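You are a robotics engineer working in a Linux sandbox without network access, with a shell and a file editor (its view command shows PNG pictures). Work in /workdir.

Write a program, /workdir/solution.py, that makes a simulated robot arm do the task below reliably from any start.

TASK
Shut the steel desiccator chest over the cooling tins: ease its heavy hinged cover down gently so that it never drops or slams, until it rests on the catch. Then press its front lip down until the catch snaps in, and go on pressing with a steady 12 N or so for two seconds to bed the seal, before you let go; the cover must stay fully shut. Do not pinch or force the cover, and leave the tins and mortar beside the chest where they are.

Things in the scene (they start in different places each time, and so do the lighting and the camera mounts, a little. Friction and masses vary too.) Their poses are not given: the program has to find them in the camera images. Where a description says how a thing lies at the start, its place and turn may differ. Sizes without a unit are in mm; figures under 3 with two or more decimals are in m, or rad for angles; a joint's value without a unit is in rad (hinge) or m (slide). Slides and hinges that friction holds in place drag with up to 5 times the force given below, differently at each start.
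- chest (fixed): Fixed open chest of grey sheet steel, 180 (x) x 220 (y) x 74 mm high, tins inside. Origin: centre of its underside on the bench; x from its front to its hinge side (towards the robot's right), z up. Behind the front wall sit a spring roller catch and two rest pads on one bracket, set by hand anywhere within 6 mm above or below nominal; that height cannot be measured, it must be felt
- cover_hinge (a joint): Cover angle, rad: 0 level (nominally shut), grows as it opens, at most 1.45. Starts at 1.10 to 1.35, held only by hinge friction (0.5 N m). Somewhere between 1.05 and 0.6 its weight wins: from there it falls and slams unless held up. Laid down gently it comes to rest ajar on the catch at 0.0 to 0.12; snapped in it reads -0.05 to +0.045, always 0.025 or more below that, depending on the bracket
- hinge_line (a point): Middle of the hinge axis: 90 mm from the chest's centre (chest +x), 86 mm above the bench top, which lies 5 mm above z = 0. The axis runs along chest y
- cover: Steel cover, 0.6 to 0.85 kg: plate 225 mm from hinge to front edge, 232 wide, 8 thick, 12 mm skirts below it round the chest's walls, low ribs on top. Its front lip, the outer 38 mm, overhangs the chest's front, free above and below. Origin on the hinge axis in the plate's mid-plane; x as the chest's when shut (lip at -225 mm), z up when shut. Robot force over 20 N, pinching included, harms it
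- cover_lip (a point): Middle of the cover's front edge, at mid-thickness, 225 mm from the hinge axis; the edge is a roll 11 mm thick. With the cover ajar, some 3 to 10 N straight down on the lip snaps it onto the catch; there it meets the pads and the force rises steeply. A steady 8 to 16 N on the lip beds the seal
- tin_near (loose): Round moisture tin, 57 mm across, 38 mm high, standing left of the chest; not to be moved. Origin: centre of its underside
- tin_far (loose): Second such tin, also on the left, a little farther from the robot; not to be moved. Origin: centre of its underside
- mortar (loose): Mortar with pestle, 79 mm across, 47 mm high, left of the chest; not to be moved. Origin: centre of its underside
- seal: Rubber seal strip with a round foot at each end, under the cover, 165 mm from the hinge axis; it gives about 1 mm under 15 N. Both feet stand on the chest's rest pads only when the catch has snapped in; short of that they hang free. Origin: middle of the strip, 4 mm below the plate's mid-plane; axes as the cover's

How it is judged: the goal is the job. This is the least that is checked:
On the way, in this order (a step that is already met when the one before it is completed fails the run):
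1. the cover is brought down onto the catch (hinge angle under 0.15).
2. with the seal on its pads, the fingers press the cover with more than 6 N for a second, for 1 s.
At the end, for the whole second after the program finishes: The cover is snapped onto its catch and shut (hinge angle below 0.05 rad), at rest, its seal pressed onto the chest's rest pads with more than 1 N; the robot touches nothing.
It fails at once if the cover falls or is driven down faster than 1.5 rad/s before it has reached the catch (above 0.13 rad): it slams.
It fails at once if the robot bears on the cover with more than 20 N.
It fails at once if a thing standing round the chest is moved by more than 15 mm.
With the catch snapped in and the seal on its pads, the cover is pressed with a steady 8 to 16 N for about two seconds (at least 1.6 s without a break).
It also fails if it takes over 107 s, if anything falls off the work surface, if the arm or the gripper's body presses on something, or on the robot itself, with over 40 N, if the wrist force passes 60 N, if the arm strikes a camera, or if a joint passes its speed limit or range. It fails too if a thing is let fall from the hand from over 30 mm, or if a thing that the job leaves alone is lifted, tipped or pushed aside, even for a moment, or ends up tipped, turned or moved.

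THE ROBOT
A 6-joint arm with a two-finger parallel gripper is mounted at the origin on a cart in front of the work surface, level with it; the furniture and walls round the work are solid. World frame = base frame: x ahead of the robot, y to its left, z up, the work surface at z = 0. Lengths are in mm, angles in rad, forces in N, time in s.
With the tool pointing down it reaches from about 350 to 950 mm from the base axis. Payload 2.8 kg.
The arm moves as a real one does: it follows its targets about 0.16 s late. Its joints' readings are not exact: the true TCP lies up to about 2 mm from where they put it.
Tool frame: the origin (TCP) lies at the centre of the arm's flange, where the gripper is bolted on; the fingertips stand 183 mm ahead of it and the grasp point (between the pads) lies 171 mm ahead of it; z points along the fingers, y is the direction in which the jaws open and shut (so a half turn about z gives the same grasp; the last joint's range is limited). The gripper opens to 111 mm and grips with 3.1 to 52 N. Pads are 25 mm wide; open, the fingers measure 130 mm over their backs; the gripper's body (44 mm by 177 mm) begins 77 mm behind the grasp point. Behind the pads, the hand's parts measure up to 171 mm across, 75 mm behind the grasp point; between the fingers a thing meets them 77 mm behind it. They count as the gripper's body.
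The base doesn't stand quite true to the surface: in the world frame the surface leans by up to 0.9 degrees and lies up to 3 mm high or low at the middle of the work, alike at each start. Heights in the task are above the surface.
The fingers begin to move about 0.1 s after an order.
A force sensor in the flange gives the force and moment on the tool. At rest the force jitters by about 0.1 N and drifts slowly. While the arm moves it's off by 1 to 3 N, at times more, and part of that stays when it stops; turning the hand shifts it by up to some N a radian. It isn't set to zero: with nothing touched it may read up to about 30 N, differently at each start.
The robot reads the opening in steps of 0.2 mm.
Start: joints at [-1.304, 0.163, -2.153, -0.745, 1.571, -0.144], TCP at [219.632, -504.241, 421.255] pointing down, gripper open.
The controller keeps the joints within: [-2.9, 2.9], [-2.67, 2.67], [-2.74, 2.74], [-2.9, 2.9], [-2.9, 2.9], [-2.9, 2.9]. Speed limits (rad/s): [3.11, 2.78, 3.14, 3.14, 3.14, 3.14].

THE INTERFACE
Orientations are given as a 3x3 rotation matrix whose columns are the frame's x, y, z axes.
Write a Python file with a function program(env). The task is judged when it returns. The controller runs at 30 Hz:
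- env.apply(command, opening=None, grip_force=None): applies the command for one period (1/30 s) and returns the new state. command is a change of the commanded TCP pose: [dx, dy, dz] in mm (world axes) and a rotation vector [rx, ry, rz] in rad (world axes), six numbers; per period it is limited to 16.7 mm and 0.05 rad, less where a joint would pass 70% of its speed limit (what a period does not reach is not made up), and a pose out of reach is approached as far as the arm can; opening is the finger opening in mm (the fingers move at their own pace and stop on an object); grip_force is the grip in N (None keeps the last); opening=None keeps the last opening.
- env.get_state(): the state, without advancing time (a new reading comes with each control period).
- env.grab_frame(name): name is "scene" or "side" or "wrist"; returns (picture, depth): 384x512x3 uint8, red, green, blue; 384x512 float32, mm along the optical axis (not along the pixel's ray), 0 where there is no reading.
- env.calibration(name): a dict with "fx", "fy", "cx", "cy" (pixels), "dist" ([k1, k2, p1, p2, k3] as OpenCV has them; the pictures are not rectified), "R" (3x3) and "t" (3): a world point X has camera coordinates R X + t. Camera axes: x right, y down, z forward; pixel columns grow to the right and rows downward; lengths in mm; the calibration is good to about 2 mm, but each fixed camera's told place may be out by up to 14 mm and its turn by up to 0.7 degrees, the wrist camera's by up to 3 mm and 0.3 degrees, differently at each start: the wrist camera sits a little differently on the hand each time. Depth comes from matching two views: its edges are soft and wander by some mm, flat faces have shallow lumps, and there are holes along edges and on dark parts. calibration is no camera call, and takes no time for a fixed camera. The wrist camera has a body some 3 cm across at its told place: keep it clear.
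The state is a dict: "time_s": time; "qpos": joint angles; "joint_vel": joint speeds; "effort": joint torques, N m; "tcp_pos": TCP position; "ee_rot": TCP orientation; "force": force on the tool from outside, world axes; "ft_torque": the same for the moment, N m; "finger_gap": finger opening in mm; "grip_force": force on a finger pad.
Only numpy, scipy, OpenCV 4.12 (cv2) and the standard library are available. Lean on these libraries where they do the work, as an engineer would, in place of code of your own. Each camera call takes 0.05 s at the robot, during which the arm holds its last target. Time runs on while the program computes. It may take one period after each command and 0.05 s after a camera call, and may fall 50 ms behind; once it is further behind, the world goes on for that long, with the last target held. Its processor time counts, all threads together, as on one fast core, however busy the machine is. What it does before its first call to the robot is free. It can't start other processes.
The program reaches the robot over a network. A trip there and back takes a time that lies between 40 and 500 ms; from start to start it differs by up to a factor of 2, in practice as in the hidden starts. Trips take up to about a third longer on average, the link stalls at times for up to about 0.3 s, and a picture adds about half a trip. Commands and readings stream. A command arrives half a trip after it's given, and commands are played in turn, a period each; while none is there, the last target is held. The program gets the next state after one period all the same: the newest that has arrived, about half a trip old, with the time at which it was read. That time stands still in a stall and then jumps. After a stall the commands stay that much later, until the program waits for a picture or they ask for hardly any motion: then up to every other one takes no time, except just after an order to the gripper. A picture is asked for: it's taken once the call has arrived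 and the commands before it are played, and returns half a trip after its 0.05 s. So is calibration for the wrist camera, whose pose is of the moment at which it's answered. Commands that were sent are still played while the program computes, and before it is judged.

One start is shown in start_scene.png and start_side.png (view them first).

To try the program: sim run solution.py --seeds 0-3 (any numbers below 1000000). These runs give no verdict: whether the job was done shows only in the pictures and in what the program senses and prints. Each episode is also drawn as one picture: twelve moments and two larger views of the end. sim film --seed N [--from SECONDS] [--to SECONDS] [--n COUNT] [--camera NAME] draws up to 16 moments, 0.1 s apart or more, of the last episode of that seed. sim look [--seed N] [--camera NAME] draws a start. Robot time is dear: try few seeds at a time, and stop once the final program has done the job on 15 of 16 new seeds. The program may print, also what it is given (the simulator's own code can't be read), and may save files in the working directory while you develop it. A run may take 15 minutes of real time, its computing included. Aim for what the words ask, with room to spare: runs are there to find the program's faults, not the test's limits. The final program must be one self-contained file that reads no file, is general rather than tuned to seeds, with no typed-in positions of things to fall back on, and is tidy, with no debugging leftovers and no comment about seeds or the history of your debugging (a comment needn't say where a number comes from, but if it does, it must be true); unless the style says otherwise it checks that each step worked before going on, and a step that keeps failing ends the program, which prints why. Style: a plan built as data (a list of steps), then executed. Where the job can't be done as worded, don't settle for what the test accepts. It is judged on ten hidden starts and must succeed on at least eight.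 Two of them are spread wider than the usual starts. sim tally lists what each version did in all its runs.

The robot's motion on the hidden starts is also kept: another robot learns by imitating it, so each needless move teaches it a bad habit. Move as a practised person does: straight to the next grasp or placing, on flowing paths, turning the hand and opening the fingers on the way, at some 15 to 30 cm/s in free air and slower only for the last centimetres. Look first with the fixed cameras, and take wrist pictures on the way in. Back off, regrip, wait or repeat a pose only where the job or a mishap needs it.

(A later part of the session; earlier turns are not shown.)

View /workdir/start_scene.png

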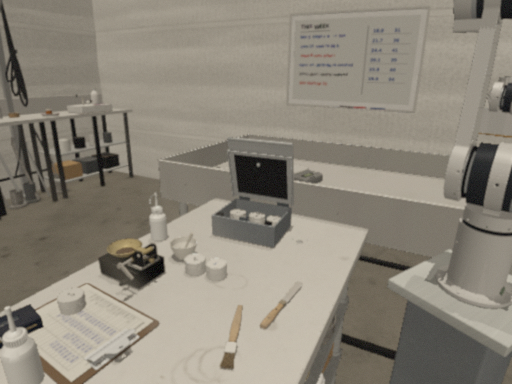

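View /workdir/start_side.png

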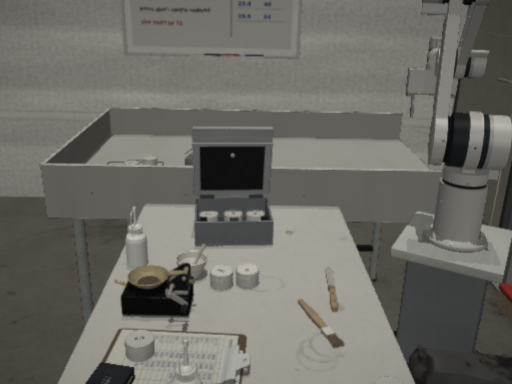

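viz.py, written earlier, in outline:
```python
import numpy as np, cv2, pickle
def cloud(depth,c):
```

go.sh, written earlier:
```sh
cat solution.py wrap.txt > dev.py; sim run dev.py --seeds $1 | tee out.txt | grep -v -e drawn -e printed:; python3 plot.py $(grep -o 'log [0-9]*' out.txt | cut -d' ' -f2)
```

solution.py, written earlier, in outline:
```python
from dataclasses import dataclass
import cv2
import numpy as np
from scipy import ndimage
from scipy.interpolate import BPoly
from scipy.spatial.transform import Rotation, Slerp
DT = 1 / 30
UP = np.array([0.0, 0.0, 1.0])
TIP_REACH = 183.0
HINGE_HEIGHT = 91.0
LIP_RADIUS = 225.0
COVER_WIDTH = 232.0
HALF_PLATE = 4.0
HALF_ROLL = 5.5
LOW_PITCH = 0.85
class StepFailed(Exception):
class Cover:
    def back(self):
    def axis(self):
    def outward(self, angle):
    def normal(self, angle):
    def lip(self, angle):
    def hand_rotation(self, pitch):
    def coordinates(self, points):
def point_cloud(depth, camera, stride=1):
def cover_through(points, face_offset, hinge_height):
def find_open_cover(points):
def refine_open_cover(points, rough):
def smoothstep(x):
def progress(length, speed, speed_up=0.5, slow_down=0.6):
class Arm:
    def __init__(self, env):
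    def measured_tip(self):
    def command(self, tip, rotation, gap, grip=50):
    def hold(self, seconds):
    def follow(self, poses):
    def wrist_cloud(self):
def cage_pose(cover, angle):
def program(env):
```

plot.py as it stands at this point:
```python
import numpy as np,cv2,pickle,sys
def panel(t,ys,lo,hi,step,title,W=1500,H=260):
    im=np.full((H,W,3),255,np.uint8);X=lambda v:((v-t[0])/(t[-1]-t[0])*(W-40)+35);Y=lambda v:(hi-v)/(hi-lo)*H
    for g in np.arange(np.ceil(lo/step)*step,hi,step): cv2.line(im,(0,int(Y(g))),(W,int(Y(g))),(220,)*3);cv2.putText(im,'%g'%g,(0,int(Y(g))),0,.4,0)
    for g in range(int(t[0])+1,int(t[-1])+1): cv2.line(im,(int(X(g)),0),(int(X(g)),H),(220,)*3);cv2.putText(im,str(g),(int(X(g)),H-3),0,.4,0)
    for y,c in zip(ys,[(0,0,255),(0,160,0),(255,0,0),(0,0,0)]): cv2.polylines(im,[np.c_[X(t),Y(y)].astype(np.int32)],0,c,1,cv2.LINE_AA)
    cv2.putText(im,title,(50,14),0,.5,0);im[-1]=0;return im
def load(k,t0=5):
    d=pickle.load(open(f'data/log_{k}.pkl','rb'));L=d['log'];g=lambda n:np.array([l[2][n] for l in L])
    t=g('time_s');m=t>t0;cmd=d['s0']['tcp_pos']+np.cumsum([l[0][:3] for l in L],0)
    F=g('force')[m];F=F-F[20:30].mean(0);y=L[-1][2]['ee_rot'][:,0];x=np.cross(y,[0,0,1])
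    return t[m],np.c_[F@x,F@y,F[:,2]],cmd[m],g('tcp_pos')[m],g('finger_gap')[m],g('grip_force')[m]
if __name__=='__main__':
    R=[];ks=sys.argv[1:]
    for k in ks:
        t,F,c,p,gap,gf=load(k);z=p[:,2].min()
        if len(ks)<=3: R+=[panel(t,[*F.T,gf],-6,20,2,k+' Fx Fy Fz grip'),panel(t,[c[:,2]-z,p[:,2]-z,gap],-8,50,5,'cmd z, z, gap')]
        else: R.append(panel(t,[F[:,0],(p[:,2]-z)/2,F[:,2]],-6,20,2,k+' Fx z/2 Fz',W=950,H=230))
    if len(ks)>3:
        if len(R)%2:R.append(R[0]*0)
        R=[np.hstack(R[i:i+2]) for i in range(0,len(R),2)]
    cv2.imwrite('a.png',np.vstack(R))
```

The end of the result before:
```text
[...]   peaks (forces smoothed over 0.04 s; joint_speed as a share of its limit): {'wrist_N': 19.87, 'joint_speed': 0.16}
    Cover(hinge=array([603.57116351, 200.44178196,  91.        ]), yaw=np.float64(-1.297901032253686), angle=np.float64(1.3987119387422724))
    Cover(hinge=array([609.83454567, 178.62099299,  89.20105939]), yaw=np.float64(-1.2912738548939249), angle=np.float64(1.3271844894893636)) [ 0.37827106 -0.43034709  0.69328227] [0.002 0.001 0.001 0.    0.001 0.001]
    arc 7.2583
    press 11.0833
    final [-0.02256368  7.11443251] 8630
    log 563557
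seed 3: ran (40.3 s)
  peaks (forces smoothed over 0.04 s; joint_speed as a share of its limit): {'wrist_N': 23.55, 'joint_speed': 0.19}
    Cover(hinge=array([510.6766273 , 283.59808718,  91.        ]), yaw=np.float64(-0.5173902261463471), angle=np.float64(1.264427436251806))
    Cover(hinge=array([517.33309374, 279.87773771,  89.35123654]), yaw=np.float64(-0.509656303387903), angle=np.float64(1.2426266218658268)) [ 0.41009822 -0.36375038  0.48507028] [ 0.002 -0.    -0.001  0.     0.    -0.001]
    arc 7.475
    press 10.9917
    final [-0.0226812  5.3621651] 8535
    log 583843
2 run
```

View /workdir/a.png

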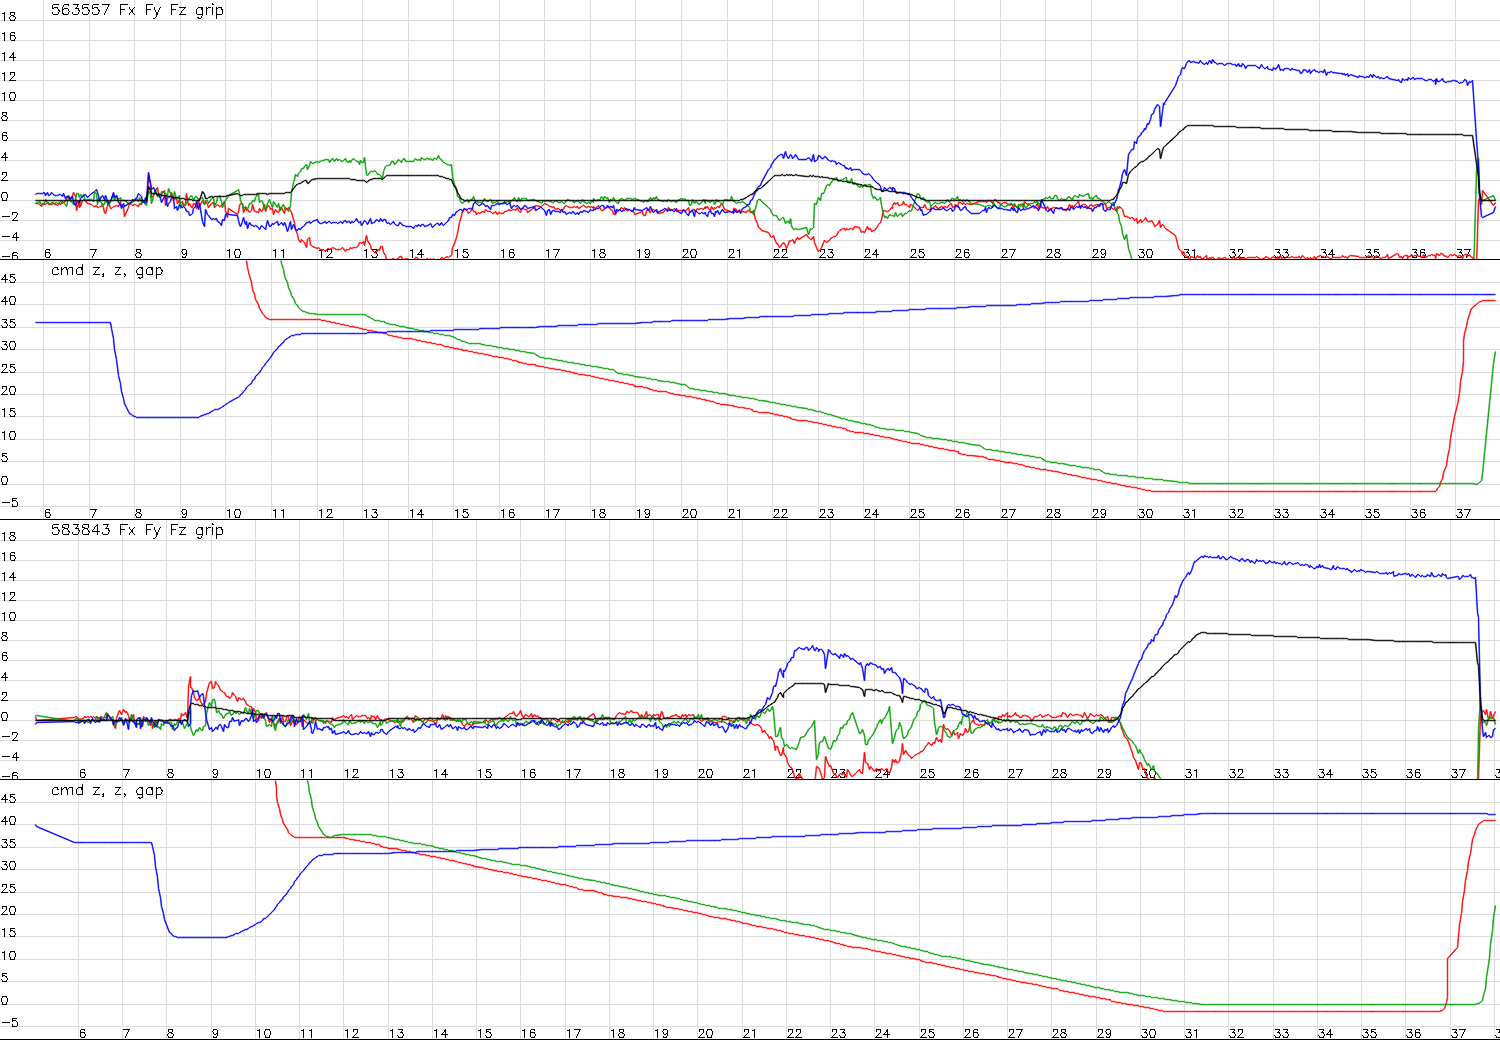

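```bash
cd /workdir; cat > p2.py <<'E'
from plot import *
R=[]
for k in sys.argv[3:]:
    d=pickle.load(open(f'data/log_{k}.pkl','rb'));L=d['log'];g=lambda n:np.array([l[2][n] for l in L])
    t,F,c,p,gap,gf=load(k);m0=g('time_s')>5;m=(t>float(sys.argv[1]))&(t<float(sys.argv[2]));E=g('ee_rot')[m0];q=g('qpos')[m0][m]
    y=E[-1][:,0];x=np.cross(y,[0,0,1]);tip=(p+183*E[:,:,2]+gap[:,None]/2*E[:,:,1])[m];tip-=tip[-1]
    R+=[panel(t[m],[*F[m].T,2*gf[m]],-16,20,2,k),panel(t[m],[tip@x,tip@y,tip[:,2]/5],-3,6,1,'upper tip x y z/5',H=200),panel(t[m],((q-q[-1])[:,[1,2,3,4]]*1000).T,-30,30,5,'q2 3 4 5',H=200)]
cv2.imwrite('a.png',np.vstack(R))
E
python3 p2.py 19 34 563557 583843; sim film --seed 3 --from 7 --to 13 --n 12 --camera side
```

View /workdir/a.png

```text
picture: /workdir/pics/part_0_3.png
```

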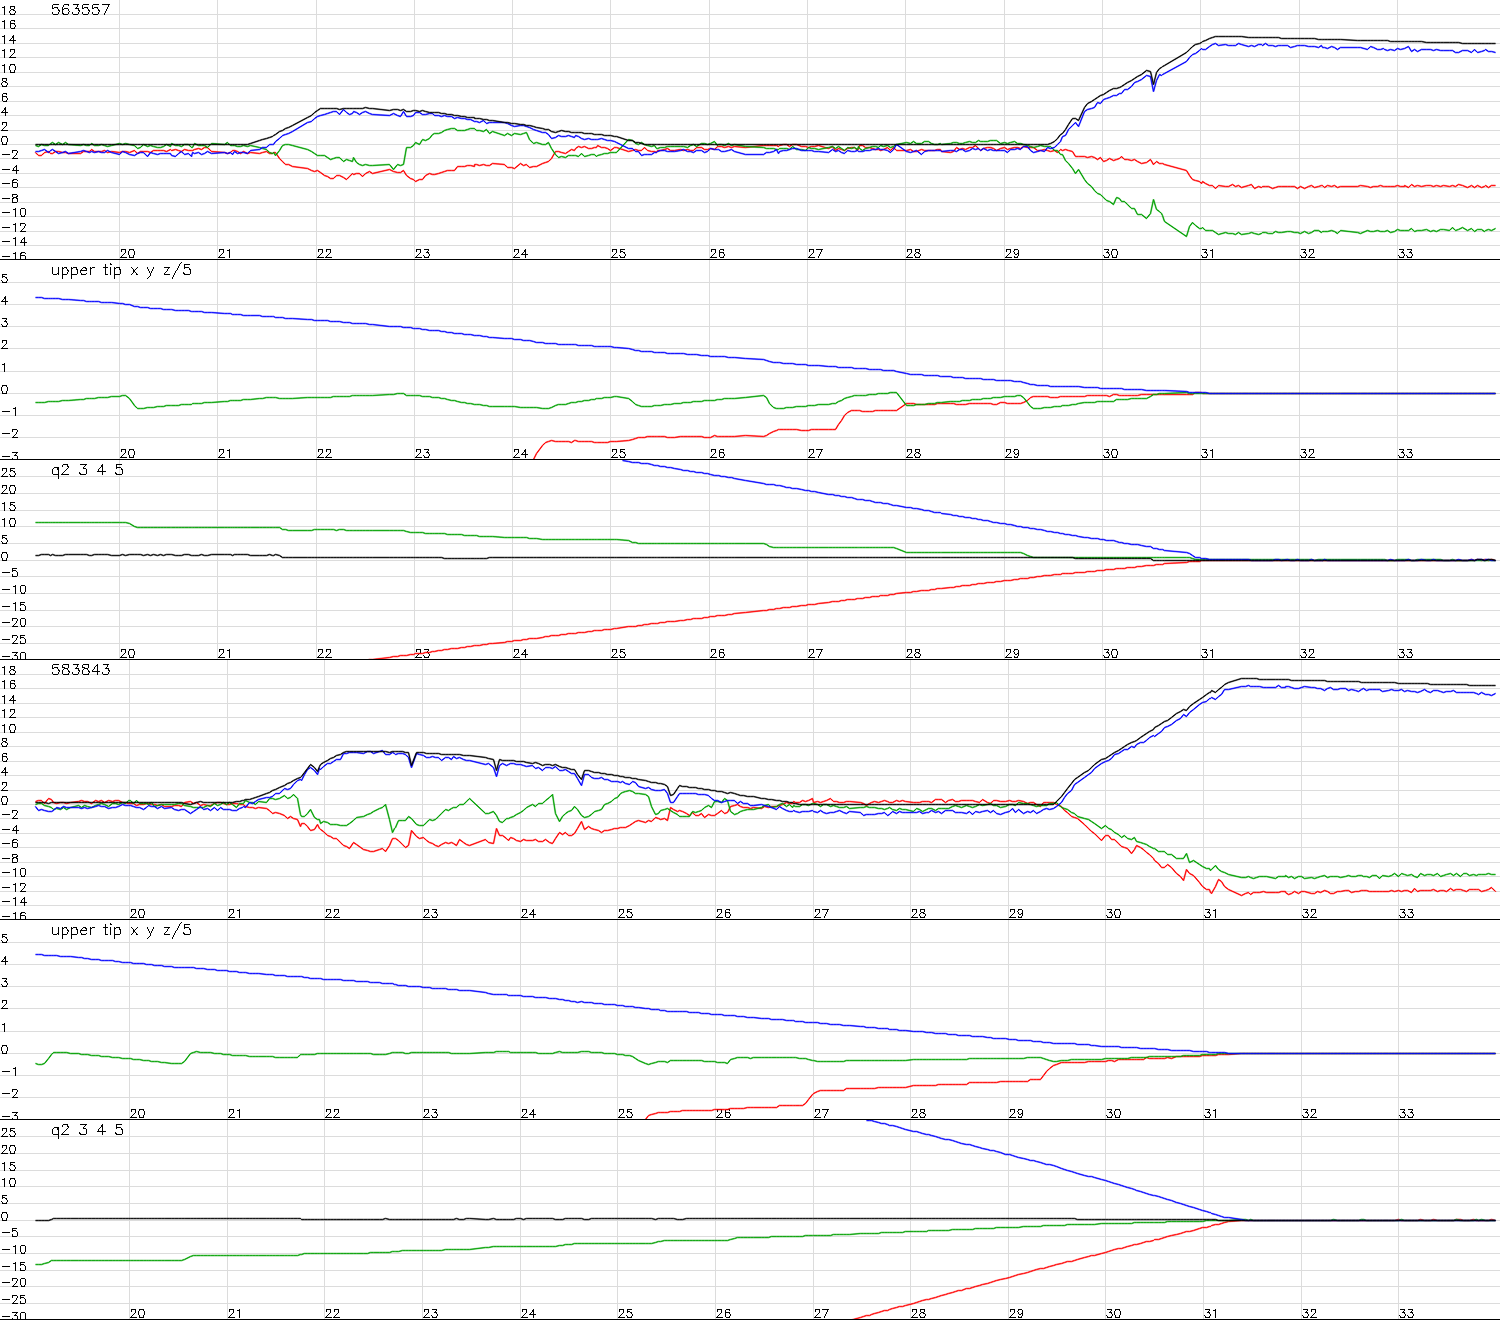

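```bash
cd /workdir; cat > v5.py <<'E'
from viz import *
from scipy import ndimage
import glob
for f in sorted(glob.glob('data/ex_*'))[1:]:
    d=pickle.load(open(f,'rb'))
    for k in('w1','scene','side'):
        P,v,u=cloud(d[k][0][1],d[k][1]);h,yaw,_=d['coarse'];x=np.array([np.cos(yaw),np.sin(yaw),0])
        P=P[((P-h)@x<-195)&(P[:,2]>25)&(P[:,2]<250)&(P[:,1]<850)&(P[:,1]>400)&(P[:,0]>150)&(P[:,0]<800)]
        ij=tuple((P[:,:2]/6).astype(int).T);g=np.zeros((200,200));g[ij]=1;l=ndimage.label(g,np.ones((3,3)))[0][ij]
        print(k,[(P[l==i,:2].mean(0).astype(int).tolist(),int(np.percentile(P[l==i,2],99.5))) for i in set(l) if (l==i).sum()>40],'stray',sum((l==i).sum() for i in set(l) if (l==i).sum()<=40))
E
python3 v5.py
```

View /workdir/pics/part_0_3.png

```text
w1 [([422, 522], 80), ([524, 691], 66), ([517, 612], 81)] stray 49
scene [([252, 828], 31), ([403, 530], 47), ([484, 748], 100), ([522, 610], 76), ([670, 628], 109)] stray 35
side [([509, 739], 82), ([679, 626], 83)] stray 49
w1 [([339, 470], 41), ([403, 550], 41)] stray 0
scene [([337, 482], 42), ([409, 585], 45), ([481, 751], 96)] stray 19
side [([262, 826], 37), ([334, 476], 57), ([410, 581], 60), ([497, 761], 102)] stray 116
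```

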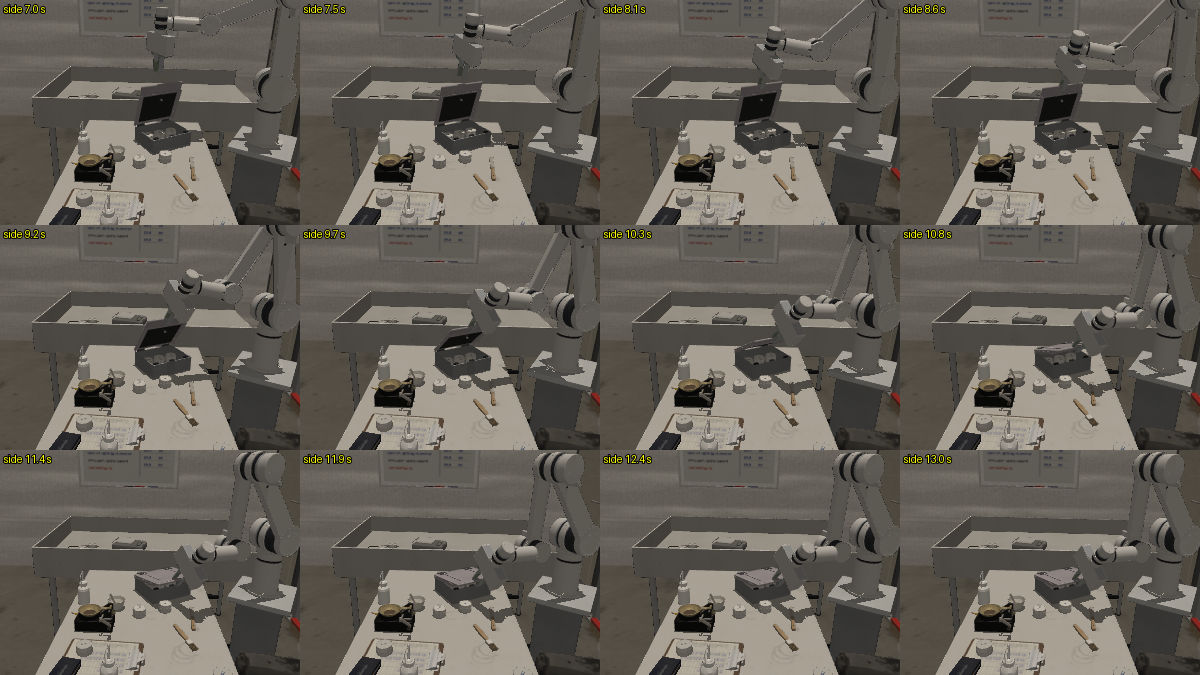

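```bash
cd /workdir; cat > solution.py <<'E'
"""Shut the desiccator chest.

The jaws straddle the cover's lip with some play, so they never pinch it, and follow its arc:
the upper fingertip pushes while hinge friction holds the cover, the lower finger carries it
once its weight wins. When the catch has taken the cover, the upper fingertip goes on down,
snaps the catch in and beds the seal. Units: mm, rad, N, s.
"""
from dataclasses import dataclass, replace
from typing import Callable, NamedTuple, Optional

import cv2
import numpy as np
from scipy import ndimage
from scipy.interpolate import BPoly
from scipy.spatial.transform import Rotation, Slerp

DT = 1 / 30
UP = np.array([0.0, 0.0, 1.0])

# Hand
TIP_REACH = 183.0           # flange to fingertips
FINGER_THICKNESS = 10.0
BODY_SETBACK = 87.0         # fingertips to the gripper's body
BODY_HALF_LENGTH = 89.0
BODY_HALF_WIDTH = 22.0

# Chest
HINGE_HEIGHT = 91.0
LIP_RADIUS = 225.0
COVER_WIDTH = 232.0
HALF_PLATE = 4.0
HALF_ROLL = 5.5
AJAR_ANGLE = 0.12           # the cover rests on the catch no higher than this
HIGHEST_SEAT = 0.06         # cover angles between which the pads are met, with a margin
LOWEST_SEAT = -0.10

# Motion
TOUCH_RADIUS = 195.0        # the upper fingertip bears on the lip this far from the hinge
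ENTRY_GAP = 36.0
FREE_SPEED = 290.0
LOWERING_RATE = 0.45        # rad/s
LANDING_RATE = 0.08         # rad/s

# Forces
BEDDING_FORCE = 12.0
BEDDING_BAND = 2.5
BEDDING_TIME = 2.0
SNAP_FORCE = 15.0           # the most that is asked of the catch
FORCE_LIMIT = 18.5
ARM_GIVE = 0.06             # mm/N by which the arm's reading yields to a load
TOTAL_GIVE = 0.21           # mm/N by which arm, finger and seal yield together


class StepFailed(Exception):
    """A step did not have the effect it should have."""


# ---------------------------------------------------------------- geometry

@dataclass
class Cover:
    """A point on the hinge axis, the chest's heading and the hinge angle."""
    hinge: np.ndarray
    yaw: float
    angle: float

    @property
    def back(self):
        return np.array([np.cos(self.yaw), np.sin(self.yaw), 0.0])

    @property
    def axis(self):
        return np.array([-np.sin(self.yaw), np.cos(self.yaw), 0.0])

    def outward(self, angle):
        return np.sin(angle) * UP - np.cos(angle) * self.back

    def normal(self, angle):
        return np.cos(angle) * UP + np.sin(angle) * self.back

    def point(self, radius):
        return self.hinge + radius * self.outward(self.angle)

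    def shifted(self, offset):
        return replace(self, hinge=self.hinge + offset)

    def coordinates(self, points):
        """Distance out from the hinge, along the hinge and above the plate's mid-plane."""
        axes = np.array([self.outward(self.angle), self.axis, self.normal(self.angle)])
        return axes @ (points - self.hinge).T

    def hand_rotation(self, pitch):
        """Fingers pointing to the chest's back, `pitch` below level, jaws across the lip."""
        return np.column_stack([self.axis, self.normal(pitch), -self.outward(pitch)])


@dataclass
class Cage:
    """Hand poses that hold the lip loosely between the jaws."""
    cover: Cover
    low_pitch: float    # the hand turns with the cover, but not below this pitch

    def pose(self, angle):
        """Tip, rotation and gap that put the upper fingertip on a cover standing at `angle`."""
        shaped_for = max(angle, AJAR_ANGLE)
        pitch = self.low_pitch + 0.12 * np.logaddexp(0, (shaped_for - self.low_pitch) / 0.12)
        skew = pitch - shaped_for
        play = np.interp(shaped_for, [AJAR_ANGLE, 0.5], [11.0, 5.5])
        gap = HALF_ROLL + (LIP_RADIUS - TOUCH_RADIUS) * np.sin(skew) + (HALF_PLATE + play) * np.cos(skew)
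        rotation = self.cover.hand_rotation(pitch)
        touch = self.cover.hinge + TOUCH_RADIUS * self.cover.outward(angle) + HALF_PLATE * self.cover.normal(angle)
        return touch - gap / 2 * rotation[:, 1], rotation, gap

    def clearance(self, points):
        """Least height of the hand's underside over the points, with the cover fully shut."""
        tip, rotation, gap = self.pose(-0.06)
        outline = np.array([[0, -BODY_HALF_LENGTH, -TIP_REACH], [0, -BODY_HALF_LENGTH, -BODY_SETBACK],
                            [0, -gap / 2 - FINGER_THICKNESS, 0], [0, -gap / 2, 0]]) @ rotation.T
        x, y, z = np.array([self.cover.back, self.cover.axis, UP]) @ (points - tip).T
        underside = np.interp(x, outline @ self.cover.back, outline[:, 2], left=np.inf, right=np.inf)
        room = np.sort((underside - z)[np.abs(y) < BODY_HALF_WIDTH + 15])
        stray_points = 2
        return room[stray_points] if len(room) > stray_points else np.inf


def choose_cage(cover, points):
    """The most central, flattest hold on the lip that clears the things in front of the chest."""
    points = points[(points[:, 2] > 25) & (np.linalg.norm(points - cover.hinge, axis=1) < 480)]
    best_score, best = -np.inf, None
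    for offset in np.linspace(-80, 80, 9):
        for pitch in (0.75, 0.85, 0.95):
            cage = Cage(cover.shifted(offset * cover.axis), pitch)
            score = min(cage.clearance(points), 15) - 0.03 * abs(offset) - 15 * pitch
            if score > best_score:
                best_score, best = score, cage
    return best


# ---------------------------------------------------------------- vision

def point_cloud(depth, camera, stride=1):
    rows, cols = (stride * i for i in np.nonzero(depth[::stride, ::stride]))
    matrix = np.array([[camera["fx"], 0, camera["cx"]], [0, camera["fy"], camera["cy"]], [0, 0, 1]])
    pixels = np.column_stack([cols, rows]).astype(np.float32)[:, None]
    rays = cv2.undistortPoints(pixels, matrix, np.asarray(camera["dist"]))[:, 0]
    z = depth[rows, cols][:, None]
    return (np.hstack([rays * z, z]) - camera["t"]) @ camera["R"]


def cover_through(points, face_height):
    """The open cover whose face, `face_height` above its mid-plane, passes through the points."""
    normal = np.linalg.eigh(np.cov(points.T))[1][:, 0]
    normal = normal if normal[2] >= 0 else -normal
    middle = points.mean(axis=0) - face_height * normal
    cover = Cover(middle, np.arctan2(normal[1], normal[0]), np.arccos(normal[2]))
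    radius = (middle[2] - HINGE_HEIGHT) / max(np.sin(cover.angle), 0.1)
    return cover.shifted(-radius * cover.outward(cover.angle))


def find_open_cover(points):
    """The largest steep plate of the cover's width within reach, seen from the front; or None."""
    reach = np.hypot(points[:, 0], points[:, 1])
    points = points[(reach > 250) & (reach < 1000) & (points[:, 2] > 175) & (points[:, 2] < 345)]
    cells = tuple(((points[:, :2] + 1000) / 12).astype(int).T)
    counts = np.zeros((170, 170), int)
    np.add.at(counts, cells, 1)
    labels = ndimage.label(counts >= 4, np.ones((3, 3)))[0][cells]
    sizes = np.bincount(labels[labels > 0])
    for label in np.argsort(-sizes):
        if sizes[label] < 300:
            break
        blob = face = points[labels == label]
        for _ in range(3):
            cover = cover_through(face, -HALF_PLATE)
            off_plane = np.abs(cover.coordinates(blob)[2] + HALF_PLATE)
            face = blob[off_plane < max(15, np.median(off_plane))]
        near, far = np.percentile(cover.coordinates(face)[1], [0.5, 99.5])
        if abs(far - near - COVER_WIDTH) < 40 and 0.9 < cover.angle < 1.55:
            return cover.shifted((near + far) / 2 * cover.axis)
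    return None


def refine_open_cover(points, rough):
    """Fit the cover's back, the crest of its lip and its far side edge, seen from above; or None."""
    cover = rough
    for band in (40, 8, 3, 2):
        radius, along, height = cover.coordinates(points)
        face = (np.abs(height - HALF_PLATE) < band) & (radius > 70) & (radius < 205) & (np.abs(along) < 90)
        if face.sum() < 300:
            return None
        cover = cover_through(points[face], HALF_PLATE)
        cover = cover.shifted((rough.hinge - cover.hinge) @ cover.axis * cover.axis)
    radius, along, height = cover.coordinates(points)
    beyond = radius - LIP_RADIUS - HALF_ROLL
    crest = (np.abs(height) < 2) & (np.abs(beyond) < 15) & (np.abs(along) < 90)
    face = (np.abs(height - HALF_PLATE) < 3) & (radius > 70) & (radius < 205) & (np.abs(along) < 150)
    if crest.sum() < 30 or abs(cover.angle - rough.angle) > 0.2:
        return None
    sideways = np.percentile(along[face], 99.8) - COVER_WIDTH / 2
    return cover.shifted(np.median(beyond[crest]) * cover.outward(cover.angle) + sideways * cover.axis)


def lowered_cover_angle(points, cover):
    """The hinge angle of a cover that lies nearly level; or None."""
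    radius, along, height = replace(cover, angle=0.0).coordinates(points)
    top = (radius > 120) & (radius < 210) & (np.abs(along) < 30) & (np.abs(height) < 35)
    return np.median(np.arctan2(height[top] - HALF_PLATE, radius[top])) if top.sum() > 100 else None


# ---------------------------------------------------------------- motion

def smoothstep(x):
    x = np.clip(x, 0.0, 1.0)
    return x * x * (3 - 2 * x)


def progress(length, speed, speed_up=0.5, slow_down=0.6):
    """The share of a move that is covered after each period, from rest to rest."""
    duration = max(length / speed + (speed_up + slow_down) / 2, speed_up + slow_down)
    t = np.arange(DT / 2, duration, DT)
    covered = np.cumsum(smoothstep(t / speed_up) * smoothstep((duration - t) / slow_down))
    return covered / covered[-1]


def bezier(*points):
    return BPoly(np.array(points)[:, None], [0, 1])


class Arm:
    """Streams poses of the tip (the point between the fingertips) and keeps the newest reading."""

    def __init__(self, env):
        self.env = env
        self.wrist_camera = env.calibration("wrist")
        self.state = self.state_at_calibration = env.get_state()
        self.tip, self.rotation, self.gap = self.measured_tip, self.state["ee_rot"], self.state["finger_gap"]
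        self.force_zero = self.state["force"]

    @property
    def measured_tip(self):
        return self.state["tcp_pos"] + TIP_REACH * self.state["ee_rot"][:, 2]

    @property
    def wrist_force(self):
        return self.state["force"] - self.force_zero

    @property
    def pad_force(self):
        """Load on the one pad that touches: the reading is the mean over both pads."""
        return 2 * self.state["grip_force"]

    def command(self, tip, rotation, gap):
        shift = tip - self.tip - TIP_REACH * (rotation[:, 2] - self.rotation[:, 2])
        turn = Rotation.from_matrix(rotation @ self.rotation.T).as_rotvec()
        self.state = self.env.apply(np.concatenate([shift, turn]), opening=None if gap == self.gap else float(gap))
        self.tip, self.rotation, self.gap = tip, rotation, gap

    def hold(self, seconds):
        for _ in range(round(seconds / DT)):
            self.command(self.tip, self.rotation, self.gap)

    def check_force(self, limit):
        force = np.linalg.norm(self.wrist_force)
        if force > limit:
            raise StepFailed(f"the hand meets {force:.0f} N")

    def wrist_cloud(self):
        """World points seen by the wrist camera, once the arm has caught up with its target."""
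        self.hold(0.2)
        depth = self.env.grab_frame("wrist")[1]
        self.state = self.env.get_state()
        then = self.state_at_calibration
        in_hand = (point_cloud(depth, self.wrist_camera, stride=2) - then["tcp_pos"]) @ then["ee_rot"]
        return in_hand @ self.state["ee_rot"].T + self.state["tcp_pos"]


# ---------------------------------------------------------------- the job

class Job:
    """The steps, and what they hand on to each other."""

    def __init__(self, env):
        self.env = env
        self.arm = Arm(env)
        self.surroundings = None    # points from the fixed camera that found the cover
        self.cover = None
        self.cage = None
        self.angle = None           # the commanded place on the cage's arc
        self.height_bias = 0.0      # measured minus commanded height of the unloaded hand

    def find_chest(self):
        for name in ("scene", "side"):
            self.surroundings = point_cloud(self.env.grab_frame(name)[1], self.env.calibration(name))
            self.cover = find_open_cover(self.surroundings)
            if self.cover is not None:
                return
        raise StepFailed("neither fixed camera shows the open cover")

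    def swing_over(self):
        """Swing round the base to just above and behind the lip, where the cover's back is in view."""
        arm, cover = self.arm, self.cover
        goal = cover.point(LIP_RADIUS) + 55 * cover.back + 50 * UP
        start, end = (np.array([np.hypot(x, y), np.arctan2(y, x), z, gap])
                      for (x, y, z), gap in ((arm.tip, arm.gap), (goal, ENTRY_GAP)))
        change = end - start
        length = np.linalg.norm(change[:3] * [1, max(start[0], end[0]), 1])
        turn = Slerp([0, 1], Rotation.from_matrix([arm.rotation, cover.hand_rotation(np.pi / 2)]))
        for share in progress(length, FREE_SPEED):
            reach, bearing, z, gap = start + share * change
            arm.command(np.array([reach * np.cos(bearing), reach * np.sin(bearing), z]), turn(share).as_matrix(), gap)
            arm.check_force(FORCE_LIMIT)

    def measure_cover(self):
        arm = self.arm
        cover = refine_open_cover(arm.wrist_cloud(), self.cover)
        if np.linalg.norm(arm.measured_tip - arm.tip) > 5:
            raise StepFailed("the hand has not arrived over the cover")
        if cover is None:
            raise StepFailed("the wrist camera does not show the cover")
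        camera_error = (cover.point(150) - self.cover.point(150)) * [1, 1, 0]
        self.cage = choose_cage(cover, self.surroundings + camera_error)
        self.cover = self.cage.cover
        self.height_bias = arm.measured_tip[2] - arm.tip[2]
        arm.force_zero = arm.state["force"]

    def straddle_lip(self):
        arm, cover = self.arm, self.cover
        self.angle = cover.angle + 0.016    # shares the play between the two fingers
        tip, rotation, gap = self.cage.pose(self.angle)
        above = tip + 70 * cover.outward(self.angle)
        path = bezier(arm.tip, arm.tip + (above - arm.tip) * [0.7, 0.7, 0], above, tip)
        turn = Slerp([0, 1], Rotation.from_matrix([arm.rotation, rotation]))
        for share in progress(np.linalg.norm(tip - arm.tip), FREE_SPEED / 2, speed_up=0.4, slow_down=1.0):
            arm.command(path(share), turn(share).as_matrix(), np.interp(share, [0.85, 1], [ENTRY_GAP, gap]))
            arm.check_force(FORCE_LIMIT)

    def lower_cover(self):
        """Follow the arc, slowing for the landing, to just above the highest place of the catch."""
        rate, felt = 0.0, False
        while self.angle > AJAR_ANGLE:
            braking_rate = np.sqrt(LANDING_RATE ** 2 + 0.8 * max(self.angle - AJAR_ANGLE - 0.05, 0))
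            rate = min(rate + 0.6 * DT, LOWERING_RATE, braking_rate)
            self.angle -= rate * DT
            self.arm.command(*self.cage.pose(self.angle))
            self.arm.check_force(FORCE_LIMIT)
            felt = felt or self.arm.pad_force > 0.2
        if not felt:
            raise StepFailed("the fingers never felt the cover")

    def pressing_force(self):
        """Downward force on the lip: the pads give its size, the wrist tells it from carried weight."""
        upward = self.arm.wrist_force[2]
        return max(self.arm.pad_force, upward - 2) if upward > 0.4 * self.arm.pad_force - 1.5 else 0.0

    def travel_left(self, force):
        """How much lower the target may go if the pads begin right at the last reading and may take `force`.

        Counting from the reading makes this safe however late the reading is.
        """
        arm, now = self.arm, self.pressing_force()
        under_way = arm.measured_tip[2] - self.height_bias - now * ARM_GIVE - arm.tip[2]
        return (force - now) * TOTAL_GIVE - under_way

    def press_on(self, travel, slant=0.0):
        """One period of pressing: go down by `travel`, leaning to the base, and yield to side forces."""
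        arm = self.arm
        if arm.pad_force < 0.05 and np.linalg.norm(arm.wrist_force) < 4:
            arm.force_zero = arm.force_zero + 0.1 * arm.wrist_force
        before = self.cage.pose(self.angle)[0]
        self.angle -= travel / TOUCH_RADIUS
        if self.angle < LOWEST_SEAT:
            raise StepFailed("nothing stops the finger where the cover should be")
        sideways = 0.04 * DT * arm.wrist_force - slant * travel * arm.tip / np.hypot(*arm.tip[:2])
        arm.command(arm.tip + self.cage.pose(self.angle)[0] - before + sideways * [1, 1, 0], arm.rotation, arm.gap)
        arm.check_force(FORCE_LIMIT)

    def snap_catch(self):
        """Press until the force has risen over the catch's roller and fallen again."""
        top_travel = LANDING_RATE * TOUCH_RADIUS * DT
        forces, peak = [], 0.0
        for _ in range(round(20 / DT)):
            above_pads = 0.15 * (self.angle - HIGHEST_SEAT) * TOUCH_RADIUS
            self.press_on(np.clip(max(above_pads, 0.4 * self.travel_left(SNAP_FORCE)), 0, top_travel))
            forces.append(self.pressing_force())
            force = np.median(forces[-7:])
            peak = max(peak, force)
            if peak > 2.5 and force < peak - 1.5:
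                return
        raise StepFailed(f"the catch does not give under {peak:.0f} N")

    def bed_seal(self):
        """Follow the cover onto its pads and keep the bedding force on it."""
        steady_since = None
        for _ in range(round(20 / DT)):
            force = self.pressing_force()
            travel = 0.6 * DT * (BEDDING_FORCE - force) * TOTAL_GIVE
            if force < BEDDING_FORCE - BEDDING_BAND:
                travel = np.clip(0.4 * self.travel_left(BEDDING_FORCE), 0.2 * DT, 6 * DT)
            self.press_on(travel, slant=0.2)
            now = self.arm.state["time_s"]
            if steady_since is None or abs(force - BEDDING_FORCE) > BEDDING_BAND:
                steady_since = now
            if now - steady_since >= BEDDING_TIME:
                return
        raise StepFailed("the force on the lip does not settle")

    def ease_off(self):
        """Take the load off the lip and stay ready to press again."""
        start = self.angle
        for share in progress(0.03, LANDING_RATE):
            self.angle = start + 0.03 * share
            self.arm.command(*self.cage.pose(self.angle))
        self.arm.hold(1.0)

    def let_go(self):
        """Unload the lip, then draw the fingers off it along their length."""
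        arm = self.arm
        lifted = arm.tip + 4 * UP
        path = bezier(arm.tip, lifted, lifted, lifted, lifted - 70 * arm.rotation[:, 2])
        for share in progress(70, FREE_SPEED / 2, speed_up=0.2, slow_down=0.9):
            arm.command(path(share), arm.rotation, arm.gap)

    def check_shut(self):
        angle = lowered_cover_angle(self.arm.wrist_cloud(), self.cover)
        if angle is None:
            raise StepFailed("the wrist camera does not show the shut cover")
        if angle > min(HIGHEST_SEAT + 0.01, self.angle + 0.06):
            raise StepFailed(f"the cover has sprung back to {angle:.3f} rad")
        print(f"The cover is shut at {angle:.3f} rad.")


class Step(NamedTuple):
    name: str
    action: Callable
    attempts: int = 1
    after_failure: Optional[Callable] = None


PLAN = [
    Step("find the chest", Job.find_chest, attempts=3),
    Step("swing over the cover", Job.swing_over),
    Step("measure the cover", Job.measure_cover, attempts=3),
    Step("straddle the lip", Job.straddle_lip),
    Step("lower the cover", Job.lower_cover),
    Step("snap the catch", Job.snap_catch, attempts=2, after_failure=Job.ease_off),
    Step("bed the seal", Job.bed_seal, attempts=2, after_failure=Job.ease_off),
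    Step("let go", Job.let_go),
    Step("check the cover", Job.check_shut, attempts=2),
]


def program(env):
    job = Job(env)
    for step in PLAN:
        for _ in range(step.attempts):
            try:
                step.action(job)
                break
            except StepFailed as reason:
                print(f"Could not {step.name}: {reason}.")
                if step.after_failure:
                    step.after_failure(job)
        else:
            print("Stopping: the job is not done.")
            return
E
cat >> wrap.txt <<'E'
def _w(s):
    def a(j):
        try: s.action(j)
        finally:
            if s.name=='measure the cover': print(j.cover.hinge.round(1),'yaw %.2f ang %.2f pitch %.2f bias %.2f'%(j.cover.yaw,j.cover.angle,j.cage.low_pitch,j.height_bias),'clear %.0f'%j.cage.clearance(j.surroundings[j.surroundings[:,2]>25]))
            if s.name[:3] in('sna','bed'): print(s.name,'t %.1f a %.3f'%(j.arm.state['time_s'],j.angle),j.arm.state['qpos'].round(2) if s.name[0]=='b' else '')
    return s._replace(action=a)
PLAN=[_w(s) for s in PLAN]
E
sed -i 's/\[\*F.T,gf\],-6,20/[*F.T,2*gf],-12,20/; s/\[F\[:,0\],(p\[:,2\]-z)\/2,F\[:,2\]\],-6,20,2,k+. Fx z\/2 Fz./[*F.T,2*gf],-12,20,4,k/' plot.py
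sh go.sh 2-4
```

View /workdir/a.png

```text
seed 2: ran (24.02 s)
  peaks (forces smoothed over 0.04 s; joint_speed as a share of its limit): {'wrist_N': 14.41, 'joint_speed': 0.15}
    [601.6 176.4  89.1] yaw -1.29 ang 1.33 pitch 0.75 bias 0.70 clear inf
    snap the catch t 14.9 a 0.024 
    bed the seal t 20.4 a -0.032 [ 0.72  0.8  -1.63 -0.43  0.85  0.6 ]
    The cover is shut at 0.001 rad.
    log 563557
seed 3: ran (35.82 s)
  peaks (forces smoothed over 0.04 s; joint_speed as a share of its limit): {'wrist_N': 14.37, 'joint_speed': 0.25}
    [513.1 272.   89.5] yaw -0.51 ang 1.24 pitch 0.75 bias 0.49 clear inf
    snap the catch t 15.8 a 0.024 
    bed the seal t 32.2 a -0.040 [ 1.03  0.85 -2.43 -1.75  0.75 -0.05]
    The cover is shut at -0.024 rad.
    log 583843
seed 4: ran (24.2 s)
  peaks (forces smoothed over 0.04 s; joint_speed as a share of its limit): {'wrist_N': 12.7, 'joint_speed': 0.14}
    [578.5 330.7  86.6] yaw -1.08 ang 1.22 pitch 0.95 bias 0.71 clear 7
    snap the catch t 14.4 a 0.043 
    bed the seal t 20.7 a -0.015 [ 0.89  0.82 -1.57 -0.55  1.    0.48]
    The cover is shut at 0.002 rad.
    log 582947
3 run
```

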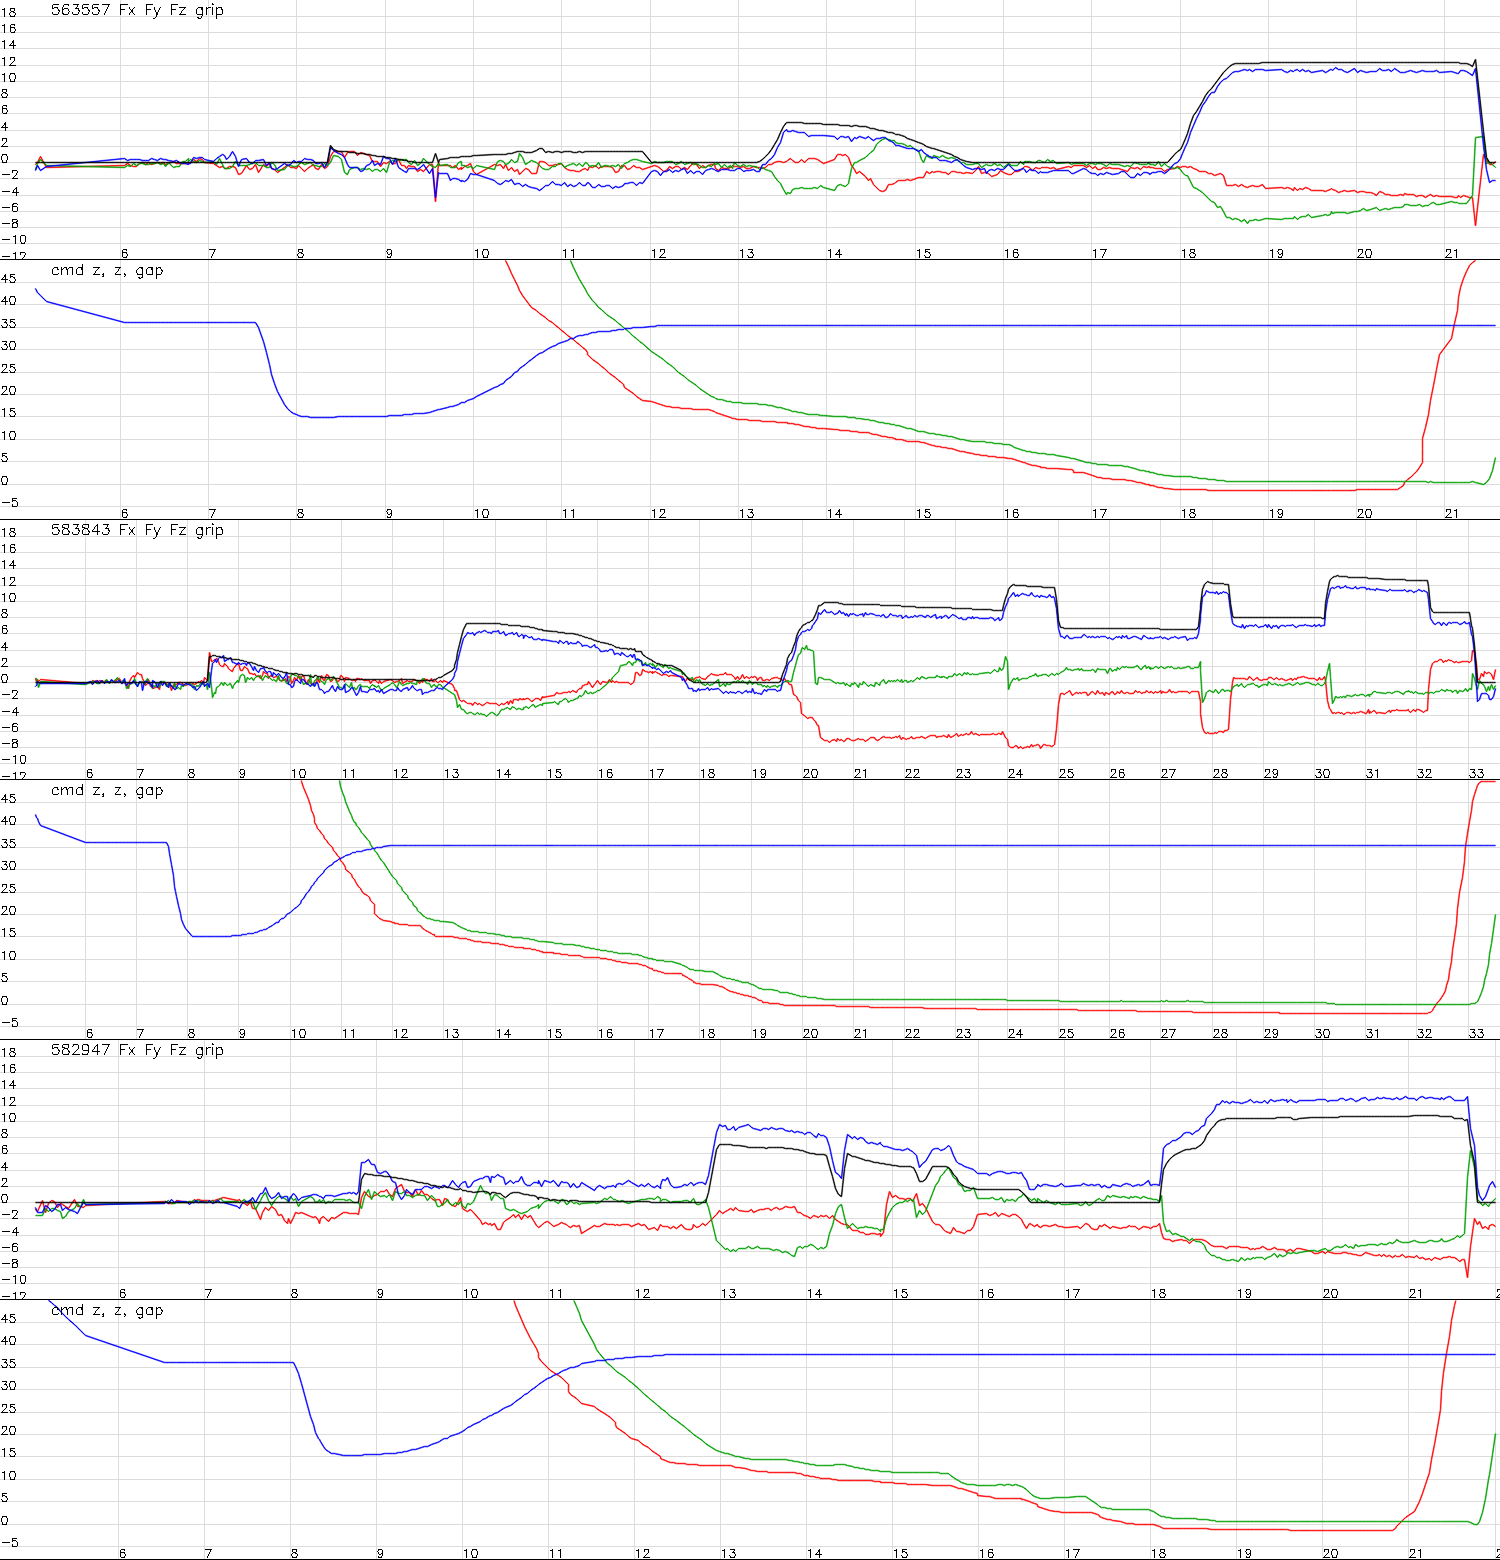

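```bash
cd /workdir; cat > kin.py <<'E'
import numpy as np,pickle,glob
from scipy.optimize import least_squares
from scipy.spatial.transform import Rotation as Ro
import solution as S
np.set_printoptions(precision=2,suppress=True,linewidth=160)
st=[l[2] for f in glob.glob('data/log_*') for l in pickle.load(open(f,'rb'))['log'][::12]]
rv=lambda a,q:Ro.from_rotvec(np.array(a,float)*q).as_matrix()
def frames(q,s5,s6):
    R1=rv([0,0,1],q[0]);R2=R1@rv([0,1,0],q[1]);R3=R2@rv([0,-1,0],q[2]);R4=R3@rv([0,1,0],q[3]);R5=R4@rv([0,0,s5],q[4]-np.pi/2);R6=R5@rv([s6,0,0],q[5]);return R1,R2,R3,R4,R5,R6
best=min((np.std([frames(s['qpos'],a,b)[5].T@s['ee_rot'] for s in st],0).max(),a,b) for a in(1,-1) for b in(1,-1));print(best)
sg=best[1:];E=frames(st[0]['qpos'],*sg)[5].T@st[0]['ee_rot']
def A(q):
    F=frames(q,*sg);return np.c_[F[0][:,2],F[0][:,1],F[1][:,2],F[2][:,2],F[3][:,2],F[4][:,0]]
M=np.vstack([A(s['qpos']) for s in st]);b=np.hstack([s['tcp_pos'] for s in st]);L=np.linalg.lstsq(M,b,rcond=None)[0];print(L,abs(M@L-b).max())
for c in[(440,330),(400,280),(400,400),(480,130),(600,150),(560,450),(640,330)]:
  for yaw in(-1.95,-1.6,-.5,-.2):
    o=[]
    for p in(.75,.95):
        cv=S.Cover(np.array([c[0]+90*np.cos(yaw),c[1]+90*np.sin(yaw),89]),yaw,0);tip,R,g=S.Cage(cv,p).pose(-.05);P=tip-183*R[:,2]
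        r=least_squares(lambda q:np.r_[(A(q)@L-P)/300,Ro.from_matrix(frames(q,*sg)[5]@E@R.T).as_rotvec()],[.8,.8,-1.9,-1,.9,.3])
        o+=[r.x,'z4 %3.0f'%(A(r.x)[:,:4]@L[:4])[2],'' if r.cost<1e-8 else 'X']
    print(c,yaw,*o)
E
python3 kin.py
```

View /workdir/pics/look_1.png

```text
(np.float64(2.352229312377619e-16), 1, 1)
[297.42  79.14 416.15 350.59 219.18  49.08] 9.094947017729282e-13
(440, 330) -1.95 [ 0.73  0.94 -1.11  0.28  1.24  1.24] z4 380  [ 0.71  0.82 -1.37 -0.05  1.3   1.17] z4 379 
(440, 330) -1.6 [ 0.84  0.83 -1.38  0.04  1.08  1.05] z4 367  [ 0.81  0.75 -1.58 -0.26  1.17  0.94] z4 364 
(440, 330) -0.5 [ 1.03  0.86 -2.39 -1.72  0.75 -0.06] z4 219  [ 0.97  0.77 -2.41 -1.69  0.95 -0.13] z4 245 
(440, 330) -0.2 [ 0.99  1.2  -2.48 -2.49  0.82 -0.53] z4 148  [ 0.92  1.02 -2.55 -2.3   1.02 -0.54] z4 196 
(400, 280) -1.95 [ 0.72  0.8  -1.4   0.13  1.23  1.23] z4 380  [ 0.7   0.7  -1.62 -0.18  1.29  1.16] z4 378 
(400, 280) -1.6 [ 0.83  0.71 -1.63 -0.09  1.07  1.04] z4 367  [ 0.8   0.64 -1.8  -0.38  1.17  0.93] z4 363 
(400, 280) -0.5 [ 1.05  0.9  -2.56 -1.91  0.75 -0.03] z4 224  [ 0.98  0.8  -2.59 -1.89  0.95 -0.11] z4 246 
(400, 280) -0.2 [ 1.01  1.37 -2.63 -2.79  0.82 -0.51] z4 151  [ 0.93  1.2  -2.71 -2.63  1.02 -0.53] z4 197 
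(400, 400) -1.95 [ 0.83  1.02 -0.94  0.4   1.31  1.32] z4 384  [ 0.81  0.88 -1.24  0.04  1.35  1.26] z4 382 
(400, 400) -1.6 [ 0.93  0.91 -1.19  0.19  1.14  1.13] z4 374  [ 0.91  0.81 -1.42 -0.13  1.22  1.04] z4 371 
(400, 400) -0.5 [ 1.16  0.77 -2.25 -1.35  0.75  0.13] z4 249  [ 1.1   0.71 -2.27 -1.39  0.95  0.04] z4 266 
(400, 400) -0.2 [ 1.15  1.03 -2.42 -2.1   0.78 -0.32] z4 178  [ 1.08  0.88 -2.45 -1.97  0.98 -0.35] z4 217 
(480, 130) -1.95 [ 0.48  0.73 -1.59 -0.07  1.07  1.04] z4 367  [ 0.45  0.65 -1.77 -0.37  1.17  0.93] z4 363 
(480, 130) -1.6 [ 0.58  0.64 -1.89 -0.41  0.93  0.8 ] z4 344  [ 0.54  0.6  -2.01 -0.67  1.06  0.67] z4 340 
(480, 130) -0.5 [ 0.64  1.41 -2.6  -2.86  0.85 -0.6 ] z4 139  [ 0.56  1.23 -2.7  -2.7   1.04 -0.61] z4 188 
(480, 130) -0.2 [ 0.46  1.72 -2.55 -3.41  1.11 -1.08] z4  87  [ 0.39  1.6  -2.71 -3.28  1.24 -1.07] z4 149 
(600, 150) -1.95 [ 0.44  0.95 -1.14  0.14  1.05  1.  ] z4 363  [ 0.41  0.86 -1.35 -0.17  1.15  0.89] z4 360 
(600, 150) -1.6 [ 0.52  0.82 -1.53 -0.27  0.9   0.73] z4 335  [ 0.48  0.77 -1.66 -0.52  1.04  0.6 ] z4 333 
(600, 150) -0.5 [ 0.51  1.21 -2.33 -2.48  0.9  -0.74] z4 121  [ 0.46  1.03 -2.41 -2.25  1.08 -0.72] z4 177 
(600, 150) -0.2 [ 0.37  1.4  -2.35 -2.92  1.17 -1.16] z4  82  [ 0.32  1.2  -2.48 -2.66  1.28 -1.13] z4 146 
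(560, 450) -1.95 [ 0.74  1.48 -0.    0.77  1.24  1.22] z4 366 X [ 0.73  1.41 -0.12  0.61  1.31  1.18] z4 379 
(560, 450) -1.6 [ 0.83  1.36 -0.27  0.63  1.07  1.04] z4 367  [ 0.81  1.13 -0.77  0.16  1.17  0.94] z4 364 
(560, 450) -0.5 [ 0.97  0.95 -1.9  -1.38  0.76 -0.15] z4 205  [ 0.92  0.87 -1.91 -1.32  0.96 -0.18] z4 238 
(560, 450) -0.2 [ 0.93  1.09 -2.04 -1.99  0.85 -0.6 ] z4 138  [ 0.88  0.95 -2.09 -1.79  1.03 -0.58] z4 191 
(640, 330) -1.95 [0.59 1.48 0.   0.77 1.14 1.11] z4 367 X [ 0.57  1.22 -0.54  0.33  1.23  1.05] z4 371 
(640, 330) -1.6 [ 0.67  1.15 -0.76  0.27  0.98  0.89] z4 353  [ 0.64  1.03 -1.01 -0.06  1.1   0.78] z4 350 
(640, 330) -0.5 [ 0.75  1.04 -2.   -1.8   0.8  -0.46] z4 158  [ 0.7   0.92 -2.03 -1.63  1.   -0.45] z4 206 
(640, 330) -0.2 [ 0.67  1.19 -2.08 -2.3   0.98 -0.89] z4 104  [ 0.63  1.02 -2.16 -2.06  1.13 -0.85] z4 166
```

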